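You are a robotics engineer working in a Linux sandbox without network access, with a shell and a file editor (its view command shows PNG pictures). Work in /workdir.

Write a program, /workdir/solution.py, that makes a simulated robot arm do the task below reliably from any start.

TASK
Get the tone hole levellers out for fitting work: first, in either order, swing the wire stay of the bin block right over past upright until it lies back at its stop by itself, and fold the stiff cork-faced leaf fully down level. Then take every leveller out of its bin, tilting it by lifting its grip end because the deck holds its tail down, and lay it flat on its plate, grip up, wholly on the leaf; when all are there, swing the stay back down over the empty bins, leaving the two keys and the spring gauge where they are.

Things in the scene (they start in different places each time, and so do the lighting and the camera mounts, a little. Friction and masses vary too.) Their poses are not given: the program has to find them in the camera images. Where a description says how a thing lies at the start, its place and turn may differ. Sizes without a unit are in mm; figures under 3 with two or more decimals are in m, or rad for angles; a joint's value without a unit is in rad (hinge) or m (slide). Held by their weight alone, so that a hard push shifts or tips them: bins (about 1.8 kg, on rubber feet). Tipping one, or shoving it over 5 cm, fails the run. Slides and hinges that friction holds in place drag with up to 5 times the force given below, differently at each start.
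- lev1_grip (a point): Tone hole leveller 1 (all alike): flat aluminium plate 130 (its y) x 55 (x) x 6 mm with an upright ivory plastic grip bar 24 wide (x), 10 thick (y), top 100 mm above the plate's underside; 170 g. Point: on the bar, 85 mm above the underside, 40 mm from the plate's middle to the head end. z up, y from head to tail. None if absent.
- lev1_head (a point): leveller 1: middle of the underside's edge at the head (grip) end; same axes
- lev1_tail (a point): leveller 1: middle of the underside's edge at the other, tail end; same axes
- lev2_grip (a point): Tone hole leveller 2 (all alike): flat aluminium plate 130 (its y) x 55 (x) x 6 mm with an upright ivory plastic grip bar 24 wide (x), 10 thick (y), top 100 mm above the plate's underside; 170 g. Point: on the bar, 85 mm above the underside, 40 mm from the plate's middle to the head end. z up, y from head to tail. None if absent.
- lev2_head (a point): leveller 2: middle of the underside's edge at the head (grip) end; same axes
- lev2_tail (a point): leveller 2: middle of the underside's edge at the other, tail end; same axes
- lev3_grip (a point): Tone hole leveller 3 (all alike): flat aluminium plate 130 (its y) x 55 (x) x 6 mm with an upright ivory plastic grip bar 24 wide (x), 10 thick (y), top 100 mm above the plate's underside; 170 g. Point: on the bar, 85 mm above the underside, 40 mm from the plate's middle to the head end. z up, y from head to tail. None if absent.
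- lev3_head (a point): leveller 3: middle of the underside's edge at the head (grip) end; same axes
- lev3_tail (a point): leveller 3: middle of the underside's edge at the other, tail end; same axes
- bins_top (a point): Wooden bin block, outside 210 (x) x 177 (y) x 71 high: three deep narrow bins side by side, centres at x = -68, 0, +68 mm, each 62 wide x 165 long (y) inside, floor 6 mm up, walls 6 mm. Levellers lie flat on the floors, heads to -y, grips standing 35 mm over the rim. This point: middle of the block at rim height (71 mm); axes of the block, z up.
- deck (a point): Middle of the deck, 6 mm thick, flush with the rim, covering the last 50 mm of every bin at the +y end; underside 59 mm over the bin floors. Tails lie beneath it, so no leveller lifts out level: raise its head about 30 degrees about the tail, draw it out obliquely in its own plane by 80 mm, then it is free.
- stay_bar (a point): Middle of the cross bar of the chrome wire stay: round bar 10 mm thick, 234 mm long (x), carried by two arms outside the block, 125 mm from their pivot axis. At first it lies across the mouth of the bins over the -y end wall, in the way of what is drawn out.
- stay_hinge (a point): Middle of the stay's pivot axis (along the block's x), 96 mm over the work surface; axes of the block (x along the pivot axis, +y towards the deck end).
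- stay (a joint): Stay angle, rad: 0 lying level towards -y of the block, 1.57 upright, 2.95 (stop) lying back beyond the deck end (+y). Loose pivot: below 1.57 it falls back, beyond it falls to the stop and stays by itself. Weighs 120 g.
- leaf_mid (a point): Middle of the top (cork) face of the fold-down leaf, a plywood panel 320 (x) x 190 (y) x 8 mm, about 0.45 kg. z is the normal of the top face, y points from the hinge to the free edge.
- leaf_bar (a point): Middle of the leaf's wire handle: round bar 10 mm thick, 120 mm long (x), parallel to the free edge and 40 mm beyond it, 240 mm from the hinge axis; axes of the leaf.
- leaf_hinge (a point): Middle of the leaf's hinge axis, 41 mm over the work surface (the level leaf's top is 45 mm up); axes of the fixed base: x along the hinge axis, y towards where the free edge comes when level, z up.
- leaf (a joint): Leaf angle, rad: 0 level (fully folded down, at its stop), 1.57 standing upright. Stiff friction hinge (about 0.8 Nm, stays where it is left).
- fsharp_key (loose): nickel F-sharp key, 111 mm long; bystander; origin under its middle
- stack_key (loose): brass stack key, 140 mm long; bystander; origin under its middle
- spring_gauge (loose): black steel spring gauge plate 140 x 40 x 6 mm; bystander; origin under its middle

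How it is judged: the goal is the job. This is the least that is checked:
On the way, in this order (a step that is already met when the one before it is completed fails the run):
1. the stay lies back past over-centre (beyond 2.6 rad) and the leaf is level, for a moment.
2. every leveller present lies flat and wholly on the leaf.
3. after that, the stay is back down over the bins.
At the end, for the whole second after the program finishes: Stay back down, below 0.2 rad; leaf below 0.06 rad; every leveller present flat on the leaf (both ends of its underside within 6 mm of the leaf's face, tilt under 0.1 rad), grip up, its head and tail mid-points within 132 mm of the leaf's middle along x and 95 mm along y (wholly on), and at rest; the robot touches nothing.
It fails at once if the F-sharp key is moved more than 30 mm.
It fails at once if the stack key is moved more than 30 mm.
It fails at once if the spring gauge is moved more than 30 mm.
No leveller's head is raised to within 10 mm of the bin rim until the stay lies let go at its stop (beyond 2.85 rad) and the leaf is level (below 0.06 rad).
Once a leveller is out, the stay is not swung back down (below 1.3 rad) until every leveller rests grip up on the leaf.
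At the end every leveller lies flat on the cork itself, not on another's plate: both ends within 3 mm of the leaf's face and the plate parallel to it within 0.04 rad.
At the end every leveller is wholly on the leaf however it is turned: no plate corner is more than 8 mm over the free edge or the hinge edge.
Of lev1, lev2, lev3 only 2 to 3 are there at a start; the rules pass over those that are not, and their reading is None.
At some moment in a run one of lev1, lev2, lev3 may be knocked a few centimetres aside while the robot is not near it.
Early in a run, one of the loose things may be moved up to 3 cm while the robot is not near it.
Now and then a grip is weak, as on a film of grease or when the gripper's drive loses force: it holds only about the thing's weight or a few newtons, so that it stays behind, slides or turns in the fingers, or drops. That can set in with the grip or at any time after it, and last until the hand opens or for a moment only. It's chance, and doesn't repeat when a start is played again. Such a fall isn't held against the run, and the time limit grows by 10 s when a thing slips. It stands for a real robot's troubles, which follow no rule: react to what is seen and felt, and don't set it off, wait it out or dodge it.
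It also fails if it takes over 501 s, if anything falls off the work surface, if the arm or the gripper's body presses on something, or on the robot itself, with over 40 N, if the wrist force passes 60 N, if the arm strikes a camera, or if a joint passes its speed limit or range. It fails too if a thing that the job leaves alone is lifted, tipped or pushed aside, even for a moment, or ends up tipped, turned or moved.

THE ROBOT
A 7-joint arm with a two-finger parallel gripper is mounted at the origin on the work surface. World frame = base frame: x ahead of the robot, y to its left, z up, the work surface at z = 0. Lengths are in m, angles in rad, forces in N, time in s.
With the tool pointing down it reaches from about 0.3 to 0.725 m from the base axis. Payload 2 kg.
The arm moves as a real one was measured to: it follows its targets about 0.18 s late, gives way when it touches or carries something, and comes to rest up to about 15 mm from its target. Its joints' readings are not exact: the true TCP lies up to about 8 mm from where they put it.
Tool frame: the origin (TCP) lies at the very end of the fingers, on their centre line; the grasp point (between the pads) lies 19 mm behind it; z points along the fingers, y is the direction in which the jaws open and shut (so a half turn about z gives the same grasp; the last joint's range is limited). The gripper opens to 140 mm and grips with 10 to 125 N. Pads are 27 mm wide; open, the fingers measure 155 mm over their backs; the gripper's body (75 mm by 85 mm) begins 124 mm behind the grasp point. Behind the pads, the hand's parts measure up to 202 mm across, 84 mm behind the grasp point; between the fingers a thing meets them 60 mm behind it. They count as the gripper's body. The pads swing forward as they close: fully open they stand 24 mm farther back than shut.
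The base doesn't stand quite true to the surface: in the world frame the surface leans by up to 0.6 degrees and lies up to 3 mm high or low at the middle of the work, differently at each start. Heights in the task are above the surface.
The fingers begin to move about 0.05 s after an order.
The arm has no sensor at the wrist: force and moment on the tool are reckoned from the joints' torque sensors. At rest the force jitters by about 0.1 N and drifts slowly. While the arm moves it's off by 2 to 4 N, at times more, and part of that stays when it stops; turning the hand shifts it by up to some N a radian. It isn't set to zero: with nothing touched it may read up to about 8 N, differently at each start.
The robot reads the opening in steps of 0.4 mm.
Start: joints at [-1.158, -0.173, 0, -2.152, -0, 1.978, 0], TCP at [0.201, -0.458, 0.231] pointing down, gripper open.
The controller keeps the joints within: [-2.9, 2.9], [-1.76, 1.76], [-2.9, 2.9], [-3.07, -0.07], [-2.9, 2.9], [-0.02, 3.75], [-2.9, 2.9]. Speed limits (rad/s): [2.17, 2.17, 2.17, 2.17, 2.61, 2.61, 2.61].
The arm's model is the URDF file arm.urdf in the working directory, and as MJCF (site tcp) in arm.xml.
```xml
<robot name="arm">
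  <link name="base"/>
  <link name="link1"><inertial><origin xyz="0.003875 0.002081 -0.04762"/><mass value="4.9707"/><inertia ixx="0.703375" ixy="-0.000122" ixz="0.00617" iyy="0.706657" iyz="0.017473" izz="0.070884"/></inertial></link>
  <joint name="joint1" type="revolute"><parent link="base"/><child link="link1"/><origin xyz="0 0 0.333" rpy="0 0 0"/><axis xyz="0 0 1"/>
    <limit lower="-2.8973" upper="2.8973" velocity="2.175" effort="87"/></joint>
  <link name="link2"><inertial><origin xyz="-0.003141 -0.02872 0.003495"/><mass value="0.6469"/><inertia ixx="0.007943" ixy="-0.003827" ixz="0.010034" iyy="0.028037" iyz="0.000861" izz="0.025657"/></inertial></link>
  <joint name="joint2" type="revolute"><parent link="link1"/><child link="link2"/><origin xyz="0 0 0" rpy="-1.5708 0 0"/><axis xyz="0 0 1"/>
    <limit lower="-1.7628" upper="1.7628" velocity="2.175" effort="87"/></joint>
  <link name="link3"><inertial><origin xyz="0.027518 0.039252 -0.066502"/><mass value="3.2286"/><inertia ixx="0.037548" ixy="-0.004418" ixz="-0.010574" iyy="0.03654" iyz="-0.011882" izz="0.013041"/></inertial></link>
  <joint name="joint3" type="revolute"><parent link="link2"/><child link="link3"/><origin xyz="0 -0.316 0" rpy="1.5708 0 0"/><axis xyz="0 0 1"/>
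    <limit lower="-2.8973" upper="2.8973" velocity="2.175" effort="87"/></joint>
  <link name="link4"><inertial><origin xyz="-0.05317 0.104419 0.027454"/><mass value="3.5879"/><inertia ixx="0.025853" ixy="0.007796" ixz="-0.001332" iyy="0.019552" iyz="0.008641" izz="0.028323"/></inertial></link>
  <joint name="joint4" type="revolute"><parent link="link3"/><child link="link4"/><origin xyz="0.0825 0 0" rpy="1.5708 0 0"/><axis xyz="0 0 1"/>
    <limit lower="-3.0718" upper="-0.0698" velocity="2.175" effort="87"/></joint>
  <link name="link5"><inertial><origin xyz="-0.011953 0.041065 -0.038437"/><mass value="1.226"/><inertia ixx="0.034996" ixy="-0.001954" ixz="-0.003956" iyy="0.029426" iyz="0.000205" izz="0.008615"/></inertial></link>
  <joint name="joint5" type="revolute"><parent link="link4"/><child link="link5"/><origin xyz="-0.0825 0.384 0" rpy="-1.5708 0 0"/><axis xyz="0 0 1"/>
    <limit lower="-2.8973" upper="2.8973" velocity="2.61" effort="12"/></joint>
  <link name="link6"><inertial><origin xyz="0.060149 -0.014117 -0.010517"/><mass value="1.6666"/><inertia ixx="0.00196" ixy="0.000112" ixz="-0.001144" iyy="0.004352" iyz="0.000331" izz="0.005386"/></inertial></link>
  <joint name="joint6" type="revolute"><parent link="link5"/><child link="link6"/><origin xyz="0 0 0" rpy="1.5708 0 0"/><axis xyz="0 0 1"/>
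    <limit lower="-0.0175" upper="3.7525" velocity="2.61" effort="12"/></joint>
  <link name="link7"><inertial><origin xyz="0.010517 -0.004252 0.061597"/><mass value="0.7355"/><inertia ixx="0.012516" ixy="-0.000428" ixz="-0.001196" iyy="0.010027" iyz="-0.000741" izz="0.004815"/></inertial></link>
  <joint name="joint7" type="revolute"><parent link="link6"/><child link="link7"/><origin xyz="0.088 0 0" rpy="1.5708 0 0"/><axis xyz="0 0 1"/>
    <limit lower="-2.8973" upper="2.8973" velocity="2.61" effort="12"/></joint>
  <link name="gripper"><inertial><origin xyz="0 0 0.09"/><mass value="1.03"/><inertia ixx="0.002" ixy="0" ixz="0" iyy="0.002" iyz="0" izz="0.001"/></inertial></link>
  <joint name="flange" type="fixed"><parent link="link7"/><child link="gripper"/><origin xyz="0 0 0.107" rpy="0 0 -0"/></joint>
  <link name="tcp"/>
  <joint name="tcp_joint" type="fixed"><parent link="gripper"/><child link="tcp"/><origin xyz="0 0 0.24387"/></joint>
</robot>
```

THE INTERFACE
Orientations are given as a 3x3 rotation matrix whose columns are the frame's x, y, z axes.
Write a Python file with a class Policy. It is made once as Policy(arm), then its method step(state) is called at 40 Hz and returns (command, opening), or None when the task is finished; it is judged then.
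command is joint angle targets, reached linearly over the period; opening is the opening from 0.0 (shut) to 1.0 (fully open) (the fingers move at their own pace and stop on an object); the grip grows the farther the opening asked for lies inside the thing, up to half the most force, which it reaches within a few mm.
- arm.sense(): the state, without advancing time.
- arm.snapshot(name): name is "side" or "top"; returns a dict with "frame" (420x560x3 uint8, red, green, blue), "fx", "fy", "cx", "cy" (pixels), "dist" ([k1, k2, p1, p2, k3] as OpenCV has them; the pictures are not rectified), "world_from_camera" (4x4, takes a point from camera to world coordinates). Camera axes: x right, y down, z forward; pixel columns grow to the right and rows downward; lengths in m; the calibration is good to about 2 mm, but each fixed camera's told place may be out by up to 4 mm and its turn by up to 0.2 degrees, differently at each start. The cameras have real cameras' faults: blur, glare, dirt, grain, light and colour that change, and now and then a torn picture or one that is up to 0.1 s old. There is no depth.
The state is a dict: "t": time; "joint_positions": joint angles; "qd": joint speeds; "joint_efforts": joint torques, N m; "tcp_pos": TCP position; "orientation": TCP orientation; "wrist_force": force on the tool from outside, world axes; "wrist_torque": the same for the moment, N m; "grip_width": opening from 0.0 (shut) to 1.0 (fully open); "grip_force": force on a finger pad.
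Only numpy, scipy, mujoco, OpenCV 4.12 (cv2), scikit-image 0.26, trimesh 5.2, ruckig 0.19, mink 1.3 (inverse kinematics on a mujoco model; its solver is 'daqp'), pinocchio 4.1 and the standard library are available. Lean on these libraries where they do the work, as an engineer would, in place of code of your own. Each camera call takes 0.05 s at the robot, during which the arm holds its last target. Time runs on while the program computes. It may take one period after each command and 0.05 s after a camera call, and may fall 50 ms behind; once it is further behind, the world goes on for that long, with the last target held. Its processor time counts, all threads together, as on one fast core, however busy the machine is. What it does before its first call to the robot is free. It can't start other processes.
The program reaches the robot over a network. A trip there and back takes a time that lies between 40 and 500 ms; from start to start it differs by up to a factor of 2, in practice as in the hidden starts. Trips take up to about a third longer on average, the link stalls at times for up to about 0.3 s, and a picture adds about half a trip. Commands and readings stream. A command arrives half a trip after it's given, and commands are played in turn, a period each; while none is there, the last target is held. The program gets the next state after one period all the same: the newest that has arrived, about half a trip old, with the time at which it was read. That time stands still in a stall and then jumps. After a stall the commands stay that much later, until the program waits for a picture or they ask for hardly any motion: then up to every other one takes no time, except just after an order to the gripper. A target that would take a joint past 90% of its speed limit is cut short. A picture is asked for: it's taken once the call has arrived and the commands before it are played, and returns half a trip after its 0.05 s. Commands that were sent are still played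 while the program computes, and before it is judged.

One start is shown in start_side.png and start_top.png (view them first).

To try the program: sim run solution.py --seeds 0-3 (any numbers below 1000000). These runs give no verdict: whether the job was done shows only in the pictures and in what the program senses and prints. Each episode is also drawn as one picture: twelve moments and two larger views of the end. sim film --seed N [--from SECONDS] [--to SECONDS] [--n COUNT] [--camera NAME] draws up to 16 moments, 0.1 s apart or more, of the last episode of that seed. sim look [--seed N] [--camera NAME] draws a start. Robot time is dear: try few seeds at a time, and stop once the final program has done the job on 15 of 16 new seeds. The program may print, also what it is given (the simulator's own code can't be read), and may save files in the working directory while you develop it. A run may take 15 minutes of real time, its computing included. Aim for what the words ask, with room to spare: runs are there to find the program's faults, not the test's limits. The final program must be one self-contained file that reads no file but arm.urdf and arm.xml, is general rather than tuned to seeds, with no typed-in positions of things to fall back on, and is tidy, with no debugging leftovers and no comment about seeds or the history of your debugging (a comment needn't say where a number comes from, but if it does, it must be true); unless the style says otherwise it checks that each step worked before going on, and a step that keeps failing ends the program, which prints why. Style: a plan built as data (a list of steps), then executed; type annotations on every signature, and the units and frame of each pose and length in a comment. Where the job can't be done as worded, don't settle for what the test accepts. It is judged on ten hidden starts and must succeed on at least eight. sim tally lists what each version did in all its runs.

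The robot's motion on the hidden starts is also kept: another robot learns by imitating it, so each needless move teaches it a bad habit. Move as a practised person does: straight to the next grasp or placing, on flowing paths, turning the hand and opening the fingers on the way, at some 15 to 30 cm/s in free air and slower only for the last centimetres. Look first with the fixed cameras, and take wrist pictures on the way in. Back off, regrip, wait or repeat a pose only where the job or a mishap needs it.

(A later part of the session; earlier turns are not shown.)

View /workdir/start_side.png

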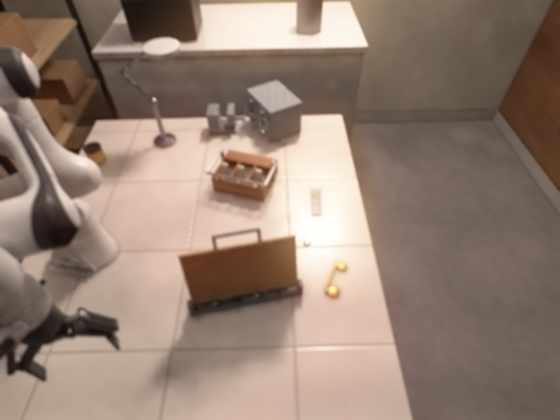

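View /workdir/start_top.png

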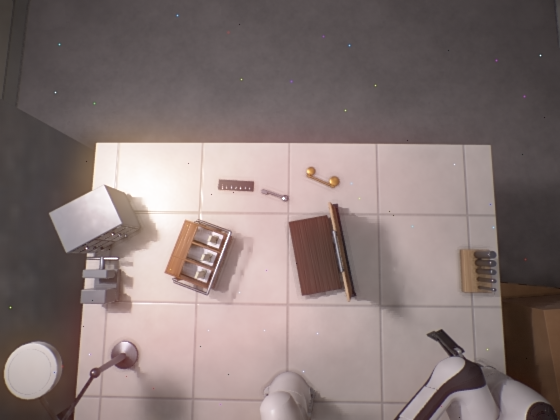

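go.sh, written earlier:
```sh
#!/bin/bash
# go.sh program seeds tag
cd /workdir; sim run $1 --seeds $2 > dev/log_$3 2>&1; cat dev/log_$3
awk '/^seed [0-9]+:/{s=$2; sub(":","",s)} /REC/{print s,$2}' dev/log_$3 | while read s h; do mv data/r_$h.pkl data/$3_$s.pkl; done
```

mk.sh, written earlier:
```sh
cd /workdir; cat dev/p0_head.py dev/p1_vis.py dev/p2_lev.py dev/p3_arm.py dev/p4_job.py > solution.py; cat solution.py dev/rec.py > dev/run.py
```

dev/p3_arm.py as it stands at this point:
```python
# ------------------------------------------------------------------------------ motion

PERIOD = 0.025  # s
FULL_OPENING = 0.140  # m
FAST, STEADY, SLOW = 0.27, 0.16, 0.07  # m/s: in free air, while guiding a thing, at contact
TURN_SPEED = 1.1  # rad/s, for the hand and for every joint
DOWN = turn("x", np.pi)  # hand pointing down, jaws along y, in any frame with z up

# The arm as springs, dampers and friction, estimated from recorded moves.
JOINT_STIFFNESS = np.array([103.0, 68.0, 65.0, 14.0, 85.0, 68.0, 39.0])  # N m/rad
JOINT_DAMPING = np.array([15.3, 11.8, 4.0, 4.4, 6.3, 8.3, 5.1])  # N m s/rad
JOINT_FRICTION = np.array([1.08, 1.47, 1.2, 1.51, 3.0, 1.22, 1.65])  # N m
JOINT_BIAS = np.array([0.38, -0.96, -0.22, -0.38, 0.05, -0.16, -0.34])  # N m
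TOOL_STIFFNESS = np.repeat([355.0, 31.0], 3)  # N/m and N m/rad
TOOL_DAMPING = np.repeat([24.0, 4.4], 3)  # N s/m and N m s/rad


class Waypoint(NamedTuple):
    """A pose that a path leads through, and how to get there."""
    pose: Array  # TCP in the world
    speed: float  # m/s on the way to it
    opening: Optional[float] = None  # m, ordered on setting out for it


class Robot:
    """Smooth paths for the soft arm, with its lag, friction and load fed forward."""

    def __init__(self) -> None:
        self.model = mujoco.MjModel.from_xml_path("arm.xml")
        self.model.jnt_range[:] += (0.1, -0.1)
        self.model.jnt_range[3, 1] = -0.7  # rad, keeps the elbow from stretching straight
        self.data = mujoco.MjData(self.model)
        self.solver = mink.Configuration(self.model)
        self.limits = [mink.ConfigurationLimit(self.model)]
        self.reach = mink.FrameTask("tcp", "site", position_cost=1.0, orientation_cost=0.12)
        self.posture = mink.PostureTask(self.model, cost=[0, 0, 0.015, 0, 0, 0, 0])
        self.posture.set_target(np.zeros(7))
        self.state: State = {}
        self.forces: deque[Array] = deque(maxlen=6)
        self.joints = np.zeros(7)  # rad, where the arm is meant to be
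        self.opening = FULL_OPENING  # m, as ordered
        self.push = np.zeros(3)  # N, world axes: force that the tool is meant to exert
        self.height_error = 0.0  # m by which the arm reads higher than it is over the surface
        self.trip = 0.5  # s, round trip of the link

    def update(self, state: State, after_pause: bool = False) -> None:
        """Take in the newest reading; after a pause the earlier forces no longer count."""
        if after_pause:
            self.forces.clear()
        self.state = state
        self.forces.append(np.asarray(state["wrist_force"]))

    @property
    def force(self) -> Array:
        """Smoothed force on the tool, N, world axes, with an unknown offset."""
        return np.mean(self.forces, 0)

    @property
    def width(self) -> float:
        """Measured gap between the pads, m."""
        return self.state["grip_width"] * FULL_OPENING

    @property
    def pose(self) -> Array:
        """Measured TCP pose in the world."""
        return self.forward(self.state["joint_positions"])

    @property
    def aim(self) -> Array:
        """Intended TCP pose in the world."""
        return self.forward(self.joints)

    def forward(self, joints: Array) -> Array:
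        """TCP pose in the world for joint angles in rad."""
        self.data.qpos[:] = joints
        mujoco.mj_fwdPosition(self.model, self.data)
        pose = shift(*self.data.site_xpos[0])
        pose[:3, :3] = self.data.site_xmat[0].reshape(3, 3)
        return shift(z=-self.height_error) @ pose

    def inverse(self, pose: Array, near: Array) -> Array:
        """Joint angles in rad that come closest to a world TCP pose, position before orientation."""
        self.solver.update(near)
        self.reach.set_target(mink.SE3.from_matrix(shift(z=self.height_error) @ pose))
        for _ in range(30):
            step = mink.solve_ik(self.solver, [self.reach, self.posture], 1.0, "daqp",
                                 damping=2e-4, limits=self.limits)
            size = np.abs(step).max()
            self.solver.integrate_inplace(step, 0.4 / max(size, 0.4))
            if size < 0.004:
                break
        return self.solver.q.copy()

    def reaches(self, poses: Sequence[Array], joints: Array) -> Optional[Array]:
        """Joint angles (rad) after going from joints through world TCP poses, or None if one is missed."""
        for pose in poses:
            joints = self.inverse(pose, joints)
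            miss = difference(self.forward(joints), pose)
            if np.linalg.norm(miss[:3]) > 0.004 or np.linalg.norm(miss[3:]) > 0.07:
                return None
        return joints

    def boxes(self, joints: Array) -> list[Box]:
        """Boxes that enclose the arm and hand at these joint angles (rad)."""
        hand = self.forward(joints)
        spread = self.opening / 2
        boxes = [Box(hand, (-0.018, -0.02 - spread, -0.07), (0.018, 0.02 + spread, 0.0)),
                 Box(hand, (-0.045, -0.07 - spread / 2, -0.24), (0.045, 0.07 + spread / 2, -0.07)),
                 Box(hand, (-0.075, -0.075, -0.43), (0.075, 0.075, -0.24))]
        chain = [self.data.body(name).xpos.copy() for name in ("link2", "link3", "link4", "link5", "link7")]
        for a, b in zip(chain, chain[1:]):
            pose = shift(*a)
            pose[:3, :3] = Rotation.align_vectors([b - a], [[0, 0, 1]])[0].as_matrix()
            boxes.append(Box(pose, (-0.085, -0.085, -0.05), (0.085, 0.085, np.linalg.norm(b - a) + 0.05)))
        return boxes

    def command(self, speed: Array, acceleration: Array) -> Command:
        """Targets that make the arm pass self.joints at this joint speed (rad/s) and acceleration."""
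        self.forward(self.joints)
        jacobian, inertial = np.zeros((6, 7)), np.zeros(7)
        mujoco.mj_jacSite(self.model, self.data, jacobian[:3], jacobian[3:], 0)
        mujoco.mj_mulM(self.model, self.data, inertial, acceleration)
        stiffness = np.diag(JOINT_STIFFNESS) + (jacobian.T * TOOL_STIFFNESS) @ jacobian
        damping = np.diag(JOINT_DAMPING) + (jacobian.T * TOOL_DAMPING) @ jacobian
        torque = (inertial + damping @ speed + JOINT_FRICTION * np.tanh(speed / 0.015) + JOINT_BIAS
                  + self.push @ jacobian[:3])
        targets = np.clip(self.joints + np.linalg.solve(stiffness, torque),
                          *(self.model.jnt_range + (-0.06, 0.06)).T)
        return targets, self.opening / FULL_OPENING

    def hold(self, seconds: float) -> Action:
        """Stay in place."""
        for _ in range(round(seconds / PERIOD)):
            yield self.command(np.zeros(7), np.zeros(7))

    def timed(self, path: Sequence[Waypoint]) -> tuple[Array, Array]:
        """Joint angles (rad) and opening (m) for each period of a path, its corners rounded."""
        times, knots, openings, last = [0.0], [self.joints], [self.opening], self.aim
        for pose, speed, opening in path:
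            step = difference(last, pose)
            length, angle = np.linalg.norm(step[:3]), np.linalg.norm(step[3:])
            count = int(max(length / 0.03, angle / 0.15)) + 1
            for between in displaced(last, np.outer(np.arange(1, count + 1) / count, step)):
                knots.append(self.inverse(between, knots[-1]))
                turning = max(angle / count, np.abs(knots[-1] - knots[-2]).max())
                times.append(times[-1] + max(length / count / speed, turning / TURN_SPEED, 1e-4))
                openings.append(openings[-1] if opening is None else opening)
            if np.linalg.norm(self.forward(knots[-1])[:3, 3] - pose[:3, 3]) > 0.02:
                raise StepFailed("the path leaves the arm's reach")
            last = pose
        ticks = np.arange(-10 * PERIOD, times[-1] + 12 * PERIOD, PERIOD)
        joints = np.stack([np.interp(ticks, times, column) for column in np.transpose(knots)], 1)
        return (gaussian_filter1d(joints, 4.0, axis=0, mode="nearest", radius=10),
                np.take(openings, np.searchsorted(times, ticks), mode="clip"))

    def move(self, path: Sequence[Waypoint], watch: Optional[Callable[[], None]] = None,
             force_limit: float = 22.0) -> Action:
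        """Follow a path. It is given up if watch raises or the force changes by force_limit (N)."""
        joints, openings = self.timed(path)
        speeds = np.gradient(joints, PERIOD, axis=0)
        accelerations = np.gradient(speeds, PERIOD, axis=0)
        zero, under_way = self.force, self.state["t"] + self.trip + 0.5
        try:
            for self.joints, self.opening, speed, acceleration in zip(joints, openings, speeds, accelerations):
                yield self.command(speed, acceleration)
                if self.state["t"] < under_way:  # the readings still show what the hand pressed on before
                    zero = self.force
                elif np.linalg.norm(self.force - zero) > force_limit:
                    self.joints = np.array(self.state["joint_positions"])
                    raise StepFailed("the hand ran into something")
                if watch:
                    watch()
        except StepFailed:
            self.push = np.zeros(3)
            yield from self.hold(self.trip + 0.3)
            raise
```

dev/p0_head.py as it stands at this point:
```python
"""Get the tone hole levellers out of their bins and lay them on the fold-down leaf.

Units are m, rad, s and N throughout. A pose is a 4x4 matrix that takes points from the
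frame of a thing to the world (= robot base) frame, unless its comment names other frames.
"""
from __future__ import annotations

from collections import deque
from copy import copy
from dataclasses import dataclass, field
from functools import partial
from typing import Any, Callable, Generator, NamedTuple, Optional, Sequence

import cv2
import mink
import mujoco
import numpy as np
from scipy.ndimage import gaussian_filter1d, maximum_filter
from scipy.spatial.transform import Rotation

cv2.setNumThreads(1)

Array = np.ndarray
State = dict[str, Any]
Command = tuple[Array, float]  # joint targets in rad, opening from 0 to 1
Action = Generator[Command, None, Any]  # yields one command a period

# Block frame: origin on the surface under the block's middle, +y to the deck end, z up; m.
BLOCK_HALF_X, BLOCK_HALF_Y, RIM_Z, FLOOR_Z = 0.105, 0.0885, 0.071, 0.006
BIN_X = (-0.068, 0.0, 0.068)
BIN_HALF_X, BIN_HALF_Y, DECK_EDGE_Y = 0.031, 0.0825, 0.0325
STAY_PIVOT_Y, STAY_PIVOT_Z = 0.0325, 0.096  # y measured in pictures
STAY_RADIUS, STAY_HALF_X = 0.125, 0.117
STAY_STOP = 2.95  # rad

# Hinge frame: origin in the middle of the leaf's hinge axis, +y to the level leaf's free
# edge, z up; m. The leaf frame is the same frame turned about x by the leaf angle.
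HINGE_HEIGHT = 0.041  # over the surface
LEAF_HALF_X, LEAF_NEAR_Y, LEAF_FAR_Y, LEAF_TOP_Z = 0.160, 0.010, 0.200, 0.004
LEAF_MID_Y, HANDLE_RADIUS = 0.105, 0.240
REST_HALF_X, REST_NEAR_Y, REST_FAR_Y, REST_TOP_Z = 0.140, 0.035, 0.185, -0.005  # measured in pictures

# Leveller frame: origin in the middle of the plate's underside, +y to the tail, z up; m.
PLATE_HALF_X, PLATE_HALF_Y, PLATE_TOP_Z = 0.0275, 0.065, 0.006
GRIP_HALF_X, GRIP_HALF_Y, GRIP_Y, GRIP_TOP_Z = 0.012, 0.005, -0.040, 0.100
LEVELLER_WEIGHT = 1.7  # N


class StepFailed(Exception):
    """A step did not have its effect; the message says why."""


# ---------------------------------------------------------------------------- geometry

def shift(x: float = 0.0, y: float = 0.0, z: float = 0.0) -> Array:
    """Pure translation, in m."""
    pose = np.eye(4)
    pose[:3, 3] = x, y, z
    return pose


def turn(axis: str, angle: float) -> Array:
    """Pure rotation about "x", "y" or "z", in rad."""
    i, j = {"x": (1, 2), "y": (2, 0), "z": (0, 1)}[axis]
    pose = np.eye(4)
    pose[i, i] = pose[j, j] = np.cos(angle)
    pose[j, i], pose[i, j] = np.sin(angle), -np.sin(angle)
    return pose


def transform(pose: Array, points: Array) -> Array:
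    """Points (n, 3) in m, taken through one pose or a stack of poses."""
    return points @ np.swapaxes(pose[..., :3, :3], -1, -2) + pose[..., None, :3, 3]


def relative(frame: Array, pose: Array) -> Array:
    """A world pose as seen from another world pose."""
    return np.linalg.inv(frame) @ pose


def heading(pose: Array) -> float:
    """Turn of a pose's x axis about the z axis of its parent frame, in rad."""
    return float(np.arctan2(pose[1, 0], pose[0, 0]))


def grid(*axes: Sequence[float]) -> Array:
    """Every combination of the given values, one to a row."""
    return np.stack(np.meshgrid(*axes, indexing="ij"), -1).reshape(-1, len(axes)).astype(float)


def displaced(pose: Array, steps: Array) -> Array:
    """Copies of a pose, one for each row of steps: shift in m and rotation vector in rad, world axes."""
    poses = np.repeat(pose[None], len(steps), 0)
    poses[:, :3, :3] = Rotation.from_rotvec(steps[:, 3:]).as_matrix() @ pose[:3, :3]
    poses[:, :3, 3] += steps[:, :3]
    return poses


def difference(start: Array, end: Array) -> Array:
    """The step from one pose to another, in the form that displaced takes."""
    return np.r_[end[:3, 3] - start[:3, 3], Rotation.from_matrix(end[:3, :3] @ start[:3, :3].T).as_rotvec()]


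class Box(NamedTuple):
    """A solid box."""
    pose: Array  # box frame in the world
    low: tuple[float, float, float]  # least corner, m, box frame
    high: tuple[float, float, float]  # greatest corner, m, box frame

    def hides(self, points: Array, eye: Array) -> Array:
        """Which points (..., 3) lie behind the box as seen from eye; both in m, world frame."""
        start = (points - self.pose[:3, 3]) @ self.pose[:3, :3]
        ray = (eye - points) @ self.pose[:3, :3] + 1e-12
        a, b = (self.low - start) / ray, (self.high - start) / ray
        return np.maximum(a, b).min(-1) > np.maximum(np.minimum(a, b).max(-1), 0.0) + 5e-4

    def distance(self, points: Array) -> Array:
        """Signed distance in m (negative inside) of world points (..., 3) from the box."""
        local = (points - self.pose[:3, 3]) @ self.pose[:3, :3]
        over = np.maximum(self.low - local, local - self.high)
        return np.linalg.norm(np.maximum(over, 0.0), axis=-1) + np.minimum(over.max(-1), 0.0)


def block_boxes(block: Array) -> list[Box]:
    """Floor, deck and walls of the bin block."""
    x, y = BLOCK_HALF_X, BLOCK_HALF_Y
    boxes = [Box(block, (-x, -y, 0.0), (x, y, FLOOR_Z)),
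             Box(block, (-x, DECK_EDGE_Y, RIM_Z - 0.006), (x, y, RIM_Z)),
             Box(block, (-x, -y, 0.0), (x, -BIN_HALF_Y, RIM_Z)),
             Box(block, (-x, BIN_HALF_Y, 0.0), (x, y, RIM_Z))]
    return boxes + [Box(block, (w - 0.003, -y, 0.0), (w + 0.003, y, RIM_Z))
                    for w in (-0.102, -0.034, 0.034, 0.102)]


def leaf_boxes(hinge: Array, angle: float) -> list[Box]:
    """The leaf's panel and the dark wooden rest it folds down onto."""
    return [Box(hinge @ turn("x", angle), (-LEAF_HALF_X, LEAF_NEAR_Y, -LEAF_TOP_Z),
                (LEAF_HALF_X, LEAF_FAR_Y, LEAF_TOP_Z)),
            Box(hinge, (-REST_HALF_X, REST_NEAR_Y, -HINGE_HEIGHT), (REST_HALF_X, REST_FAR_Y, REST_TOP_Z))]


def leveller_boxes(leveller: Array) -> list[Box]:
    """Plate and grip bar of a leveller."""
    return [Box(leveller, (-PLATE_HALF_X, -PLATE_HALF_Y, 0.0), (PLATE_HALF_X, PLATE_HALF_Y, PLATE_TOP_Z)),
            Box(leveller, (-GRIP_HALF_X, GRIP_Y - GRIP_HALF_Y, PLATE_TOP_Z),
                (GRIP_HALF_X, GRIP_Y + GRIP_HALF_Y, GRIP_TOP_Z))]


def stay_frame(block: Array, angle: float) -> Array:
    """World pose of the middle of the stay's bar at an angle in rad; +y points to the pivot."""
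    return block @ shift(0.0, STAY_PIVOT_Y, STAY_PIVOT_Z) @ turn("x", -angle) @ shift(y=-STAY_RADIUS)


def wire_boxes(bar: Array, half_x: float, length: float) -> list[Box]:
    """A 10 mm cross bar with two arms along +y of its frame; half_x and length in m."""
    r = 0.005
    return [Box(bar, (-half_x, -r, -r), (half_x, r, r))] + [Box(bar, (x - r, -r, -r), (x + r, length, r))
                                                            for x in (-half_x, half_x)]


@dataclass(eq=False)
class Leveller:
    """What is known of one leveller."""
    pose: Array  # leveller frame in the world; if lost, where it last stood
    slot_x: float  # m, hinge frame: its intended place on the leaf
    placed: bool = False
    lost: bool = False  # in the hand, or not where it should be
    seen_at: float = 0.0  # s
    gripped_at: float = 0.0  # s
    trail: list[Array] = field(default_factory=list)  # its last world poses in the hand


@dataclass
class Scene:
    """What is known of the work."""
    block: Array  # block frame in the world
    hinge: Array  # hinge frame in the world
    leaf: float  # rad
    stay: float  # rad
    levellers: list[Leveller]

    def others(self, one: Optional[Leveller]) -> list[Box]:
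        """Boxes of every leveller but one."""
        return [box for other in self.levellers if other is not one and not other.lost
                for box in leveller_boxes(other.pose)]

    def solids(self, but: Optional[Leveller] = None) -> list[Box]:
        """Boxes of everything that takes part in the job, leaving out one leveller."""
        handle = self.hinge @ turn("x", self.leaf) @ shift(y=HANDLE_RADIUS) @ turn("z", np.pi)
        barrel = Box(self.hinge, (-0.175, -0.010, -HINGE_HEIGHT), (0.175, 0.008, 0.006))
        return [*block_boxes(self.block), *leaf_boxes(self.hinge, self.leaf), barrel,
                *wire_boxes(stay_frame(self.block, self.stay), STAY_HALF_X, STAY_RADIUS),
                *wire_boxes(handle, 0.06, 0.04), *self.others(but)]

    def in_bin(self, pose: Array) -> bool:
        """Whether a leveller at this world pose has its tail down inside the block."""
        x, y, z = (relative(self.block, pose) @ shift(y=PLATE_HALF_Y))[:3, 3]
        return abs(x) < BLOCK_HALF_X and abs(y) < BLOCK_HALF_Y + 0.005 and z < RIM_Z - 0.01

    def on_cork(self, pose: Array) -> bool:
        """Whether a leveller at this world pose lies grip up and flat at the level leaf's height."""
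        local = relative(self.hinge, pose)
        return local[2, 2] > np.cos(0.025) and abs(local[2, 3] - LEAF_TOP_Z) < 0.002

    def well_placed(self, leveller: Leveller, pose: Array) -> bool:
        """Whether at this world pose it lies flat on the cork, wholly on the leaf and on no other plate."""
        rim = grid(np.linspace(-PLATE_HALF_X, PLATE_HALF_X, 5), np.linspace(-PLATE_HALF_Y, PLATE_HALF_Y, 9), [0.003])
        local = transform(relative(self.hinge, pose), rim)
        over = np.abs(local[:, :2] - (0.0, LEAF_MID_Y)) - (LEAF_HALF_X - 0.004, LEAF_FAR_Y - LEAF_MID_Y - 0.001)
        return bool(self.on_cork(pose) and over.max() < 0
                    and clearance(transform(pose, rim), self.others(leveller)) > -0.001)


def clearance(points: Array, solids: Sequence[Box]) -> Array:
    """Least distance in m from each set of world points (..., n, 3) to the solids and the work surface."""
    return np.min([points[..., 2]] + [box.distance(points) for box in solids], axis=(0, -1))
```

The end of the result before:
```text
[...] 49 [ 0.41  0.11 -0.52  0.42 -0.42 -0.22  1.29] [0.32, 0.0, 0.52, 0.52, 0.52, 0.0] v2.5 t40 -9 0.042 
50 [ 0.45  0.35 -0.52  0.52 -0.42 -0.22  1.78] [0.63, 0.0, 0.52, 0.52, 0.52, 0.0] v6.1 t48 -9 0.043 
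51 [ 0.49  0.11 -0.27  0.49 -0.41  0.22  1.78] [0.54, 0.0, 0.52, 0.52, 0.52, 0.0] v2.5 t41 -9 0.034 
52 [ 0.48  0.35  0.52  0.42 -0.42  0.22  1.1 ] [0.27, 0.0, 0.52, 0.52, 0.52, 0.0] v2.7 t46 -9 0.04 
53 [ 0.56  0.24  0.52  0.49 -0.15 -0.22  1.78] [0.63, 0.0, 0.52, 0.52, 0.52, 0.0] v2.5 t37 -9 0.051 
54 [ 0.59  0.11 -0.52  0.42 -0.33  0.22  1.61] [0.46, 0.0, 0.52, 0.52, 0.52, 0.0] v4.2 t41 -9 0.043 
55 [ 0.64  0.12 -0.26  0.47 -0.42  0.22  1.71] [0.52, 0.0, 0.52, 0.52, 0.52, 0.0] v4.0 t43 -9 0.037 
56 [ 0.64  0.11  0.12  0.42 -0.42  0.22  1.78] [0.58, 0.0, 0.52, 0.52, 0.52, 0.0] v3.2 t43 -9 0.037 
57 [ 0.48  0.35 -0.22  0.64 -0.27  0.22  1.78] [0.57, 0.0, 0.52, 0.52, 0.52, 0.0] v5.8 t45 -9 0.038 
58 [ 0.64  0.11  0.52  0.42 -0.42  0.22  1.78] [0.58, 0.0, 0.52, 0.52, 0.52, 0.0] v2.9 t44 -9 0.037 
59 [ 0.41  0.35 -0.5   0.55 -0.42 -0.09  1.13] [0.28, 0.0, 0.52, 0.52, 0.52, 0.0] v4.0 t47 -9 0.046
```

```bash
cd /workdir; python3 - <<'E'
p='dev/p3_arm.py';s=open(p).read()
s=s.replace('''    def command(self, speed: Array, acceleration: Array) -> Command:
        """Targets that make the arm pass self.joints at this joint speed (rad/s) and acceleration."""''','''    def command(self, speed: Array, acceleration: Array, sliding: Array) -> Command:
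        """Targets that make the arm pass self.joints at a speed (rad/s) and acceleration (rad/s^2).

        sliding is the share of each joint's friction to overcome, from -1 to 1.
        """''').replace("JOINT_FRICTION * np.tanh(speed / 0.015) + JOINT_BIAS\n                  + self.push @ jacobian[:3])","JOINT_FRICTION * sliding + JOINT_BIAS + self.eased_push @ jacobian[:3]").replace("        torque = (inertial","        self.eased_push += 0.3 * (self.push - self.eased_push)\n        torque = inertial")
s=s.replace("        self.height_error = 0.0","        self.eased_push = np.zeros(3)  # the same without its steps\n        self.height_error = 0.0")
s=s.replace("self.command(np.zeros(7), np.zeros(7))","self.command(*np.zeros((3, 7)))")
s=s.replace("np.arange(-10 * PERIOD, times[-1] + 12 * PERIOD","np.arange(-12 * PERIOD, times[-1] + 13 * PERIOD").replace('gaussian_filter1d(joints, 4.0, axis=0, mode="nearest", radius=10),\n                np.take(openings, np.searchsorted(times, ticks), mode="clip"))','smoothed(joints, 12), np.take(openings, np.searchsorted(times, ticks), mode="clip")').replace("return (smoothed","return smoothed")
s=s.replace('''        accelerations = np.gradient(speeds, PERIOD, axis=0)
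''','''        accelerations = smoothed(np.gradient(speeds, PERIOD, axis=0), 4)
        slidings = smoothed(np.tanh(speeds / 0.015), 4)
''').replace('''self.opening, speed, acceleration in zip(joints, openings, speeds, accelerations):
                yield self.command(speed, acceleration)''','''self.opening, *motion in zip(joints, openings, speeds, accelerations, slidings):
                yield self.command(*motion)''').replace("TURN_SPEED = 1.1","TURN_SPEED = 0.9")
s=s.replace('''class Waypoint(''','''def smoothed(series: Array, reach: int) -> Array:
    """Each row averaged with reach rows to either side, under a bell-shaped window."""
    window = np.hanning(2 * reach + 1)
    return convolve1d(series, window / window.sum(), axis=0, mode="nearest")


class Waypoint(''')
open(p,'w').write(s)
E
sed -i 's/gaussian_filter1d, max/convolve1d, max/' dev/p0_head.py
cat > dev/inj.py <<'E'
_Q=Policy
class Policy(_Q):
    n=-99; left=2; g=0.; skip=False
    def step(s,st):
        c=super().step(st); s.n-=1
        if c and hasattr(s.p,'scene'):
            g=max(o.gripped_at for o in s.p.scene.levellers)
            if g>s.g:
                s.g=g; R=np.random.default_rng()
                if s.left and not s.skip: s.left-=1; s.n=int(R.uniform(LO,HI)); s.w=R.choice([.066,.075,.1]); print('INJECT',s.n,s.w,round(g,1))
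                s.skip=not s.skip
            if -24<s.n<0: return c[0],max(c[1],s.w)
        return c
E
sh dev/mk.sh; (cat dev/run.py dev/inj.py; echo "LO,HI=12,80") > dev/runi.py; dev/go.sh dev/runi.py 14-19 i
```

```text
seed 14: ran (78.48 s, 4.59 s of it while the program computed)
  peaks (forces smoothed over 0.04 s; joint_speed as a share of its limit): {'wrist_N': 13.92, 'joint_speed': 0.4}
  printed:
    INJECT 58 0.075 18.6
    lay leveller 1 on the leaf: it slipped out of the fingers
        recover 26.2 [([53, 437, -39], 0.3, 1.0, 0), ([26, 464, -39], 0.3, 1.0, 0), ([2, 486, -39], 0.3, 1.0, 0)] dz 1.8 trip 0.54 fold_@1 open_@9 trans@16
    INJECT 59 0.066 39.0
        inspect 76.6 [([9, 8, 0], 0.0, 1.0, 1), ([5, 10, 0], 0.01, 1.0, 1), ([4, 10, 0], 0.02, 1.0, 1)] dz 1.8 trip 0.54 trans@26 trans@35 trans@44 close@54 trans@61 close@67
    done: the levellers are on the leaf and the stay is down
    REC 86fe4c
seed 15: ran (50.08 s, 3.68 s of it while the program computed)
  peaks (forces smoothed over 0.04 s; joint_speed as a share of its limit): {'wrist_N': 16.77, 'joint_speed': 0.42}
  printed:
    INJECT 21 0.075 16.6
        inspect 40.1 [([7, 9, 0], -0.02, 1.0, 1), ([67, -30, 0], 0.13, 1.0, 0)] dz 1.0 trip 0.28 fold_@1 open_@8 trans@14 trans@22 close@30
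    INJECT 21 0.075 43.8
        inspect 48.3 [([8, 7, 0], 0.0, 1.0, 1), ([12, 7, 0], 0.01, 1.0, 1)] dz 1.0 trip 0.28 trans@40
    done: the levellers are on the leaf and the stay is down
    REC efb5b7
seed 16: ran (49.61 s, 3.32 s of it while the program computed)
  peaks (forces smoothed over 0.04 s; joint_speed as a share of its limit): {'wrist_N': 20.51, 'joint_speed': 0.43}
  printed:
    INJECT 45 0.075 16.7
    lay leveller 1 on the leaf: it slipped out of the fingers
        recover 22.8 [([-62, 393, -39], 0.2, 1.0, 0), ([-47, 432, -39], 0.2, 1.0, 0)] dz 5.5 trip 0.36 fold_@1 open_@8 trans@14
    INJECT 30 0.066 34.4
        inspect 47.9 [([8, 0, 0], 0.02, 1.0, 1), ([4, 0, 0], 0.0, 1.0, 1)] dz 5.5 trip 0.36 trans@23 trans@31 close@39
    done: the levellers are on the leaf and the stay is down
    REC 003d1a
seed 17: stopped at 64.70 s: the force at the wrist passed 60 N (64.7 s, 3.53 s of it while the program computed)
  peaks (forces smoothed over 0.04 s; joint_speed as a share of its limit): {'wrist_N': 60.02, 'joint_speed': 0.41}
  printed:
    INJECT 65 0.1 18.9
    lay leveller 1 on the leaf: it slipped out of the fingers
        recover 26.7 [([-18, 592, -39], -0.2, 1.0, 0), ([-34, 585, -39], -0.2, 1.0, 0), ([-58, 582, -39], -0.2, 1.0, 0)] dz 1.2 trip 0.53 fold_@1 open_@9 trans@16
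    INJECT 74 0.066 40.8
seed 18: ran (42.97 s, 2.93 s of it while the program computed)
  peaks (forces smoothed over 0.04 s; joint_speed as a share of its limit): {'wrist_N': 11.71, 'joint_speed': 0.39}
  printed:
    INJECT 13 0.075 17.4
        inspect 41.2 [([6, 10, 0], 0.01, 1.0, 1), ([3, 9, 0], 0.01, 1.0, 1)] dz 3.4 trip 0.44 fold_@1 open_@8 trans@15 trans@23 close@32
    done: the levellers are on the leaf and the stay is down
    REC b85e90
seed 19: ran (50.79 s, 3.66 s of it while the program computed)
  peaks (forces smoothed over 0.04 s; joint_speed as a share of its limit): {'wrist_N': 11.39, 'joint_speed': 0.42}
  printed:
    INJECT 46 0.066 16.9
    INJECT 30 0.075 35.3
        inspect 49.0 [([1, 8, 0], -0.02, 1.0, 1), ([5, 7, 0], 0.0, 1.0, 1), ([5, 9, 0], 0.01, 1.0, 1)] dz 0.2 trip 0.32 fold_@1 open_@8 trans@14 trans@22 trans@31 close@40
    done: the levellers are on the leaf and the stay is down
    REC 8d5c7c
seed 14 drawn, picture: /workdir/pics/film_43_14.png
seed 15 drawn, picture: /workdir/pics/film_43_15.png
seed 16 drawn, picture: /workdir/pics/film_43_16.png
seed 17 drawn, picture: /workdir/pics/film_43_17.png
seed 18 drawn, picture: /workdir/pics/film_43_18.png
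seed 19 drawn, picture: /workdir/pics/film_43_19.png
6 run
```

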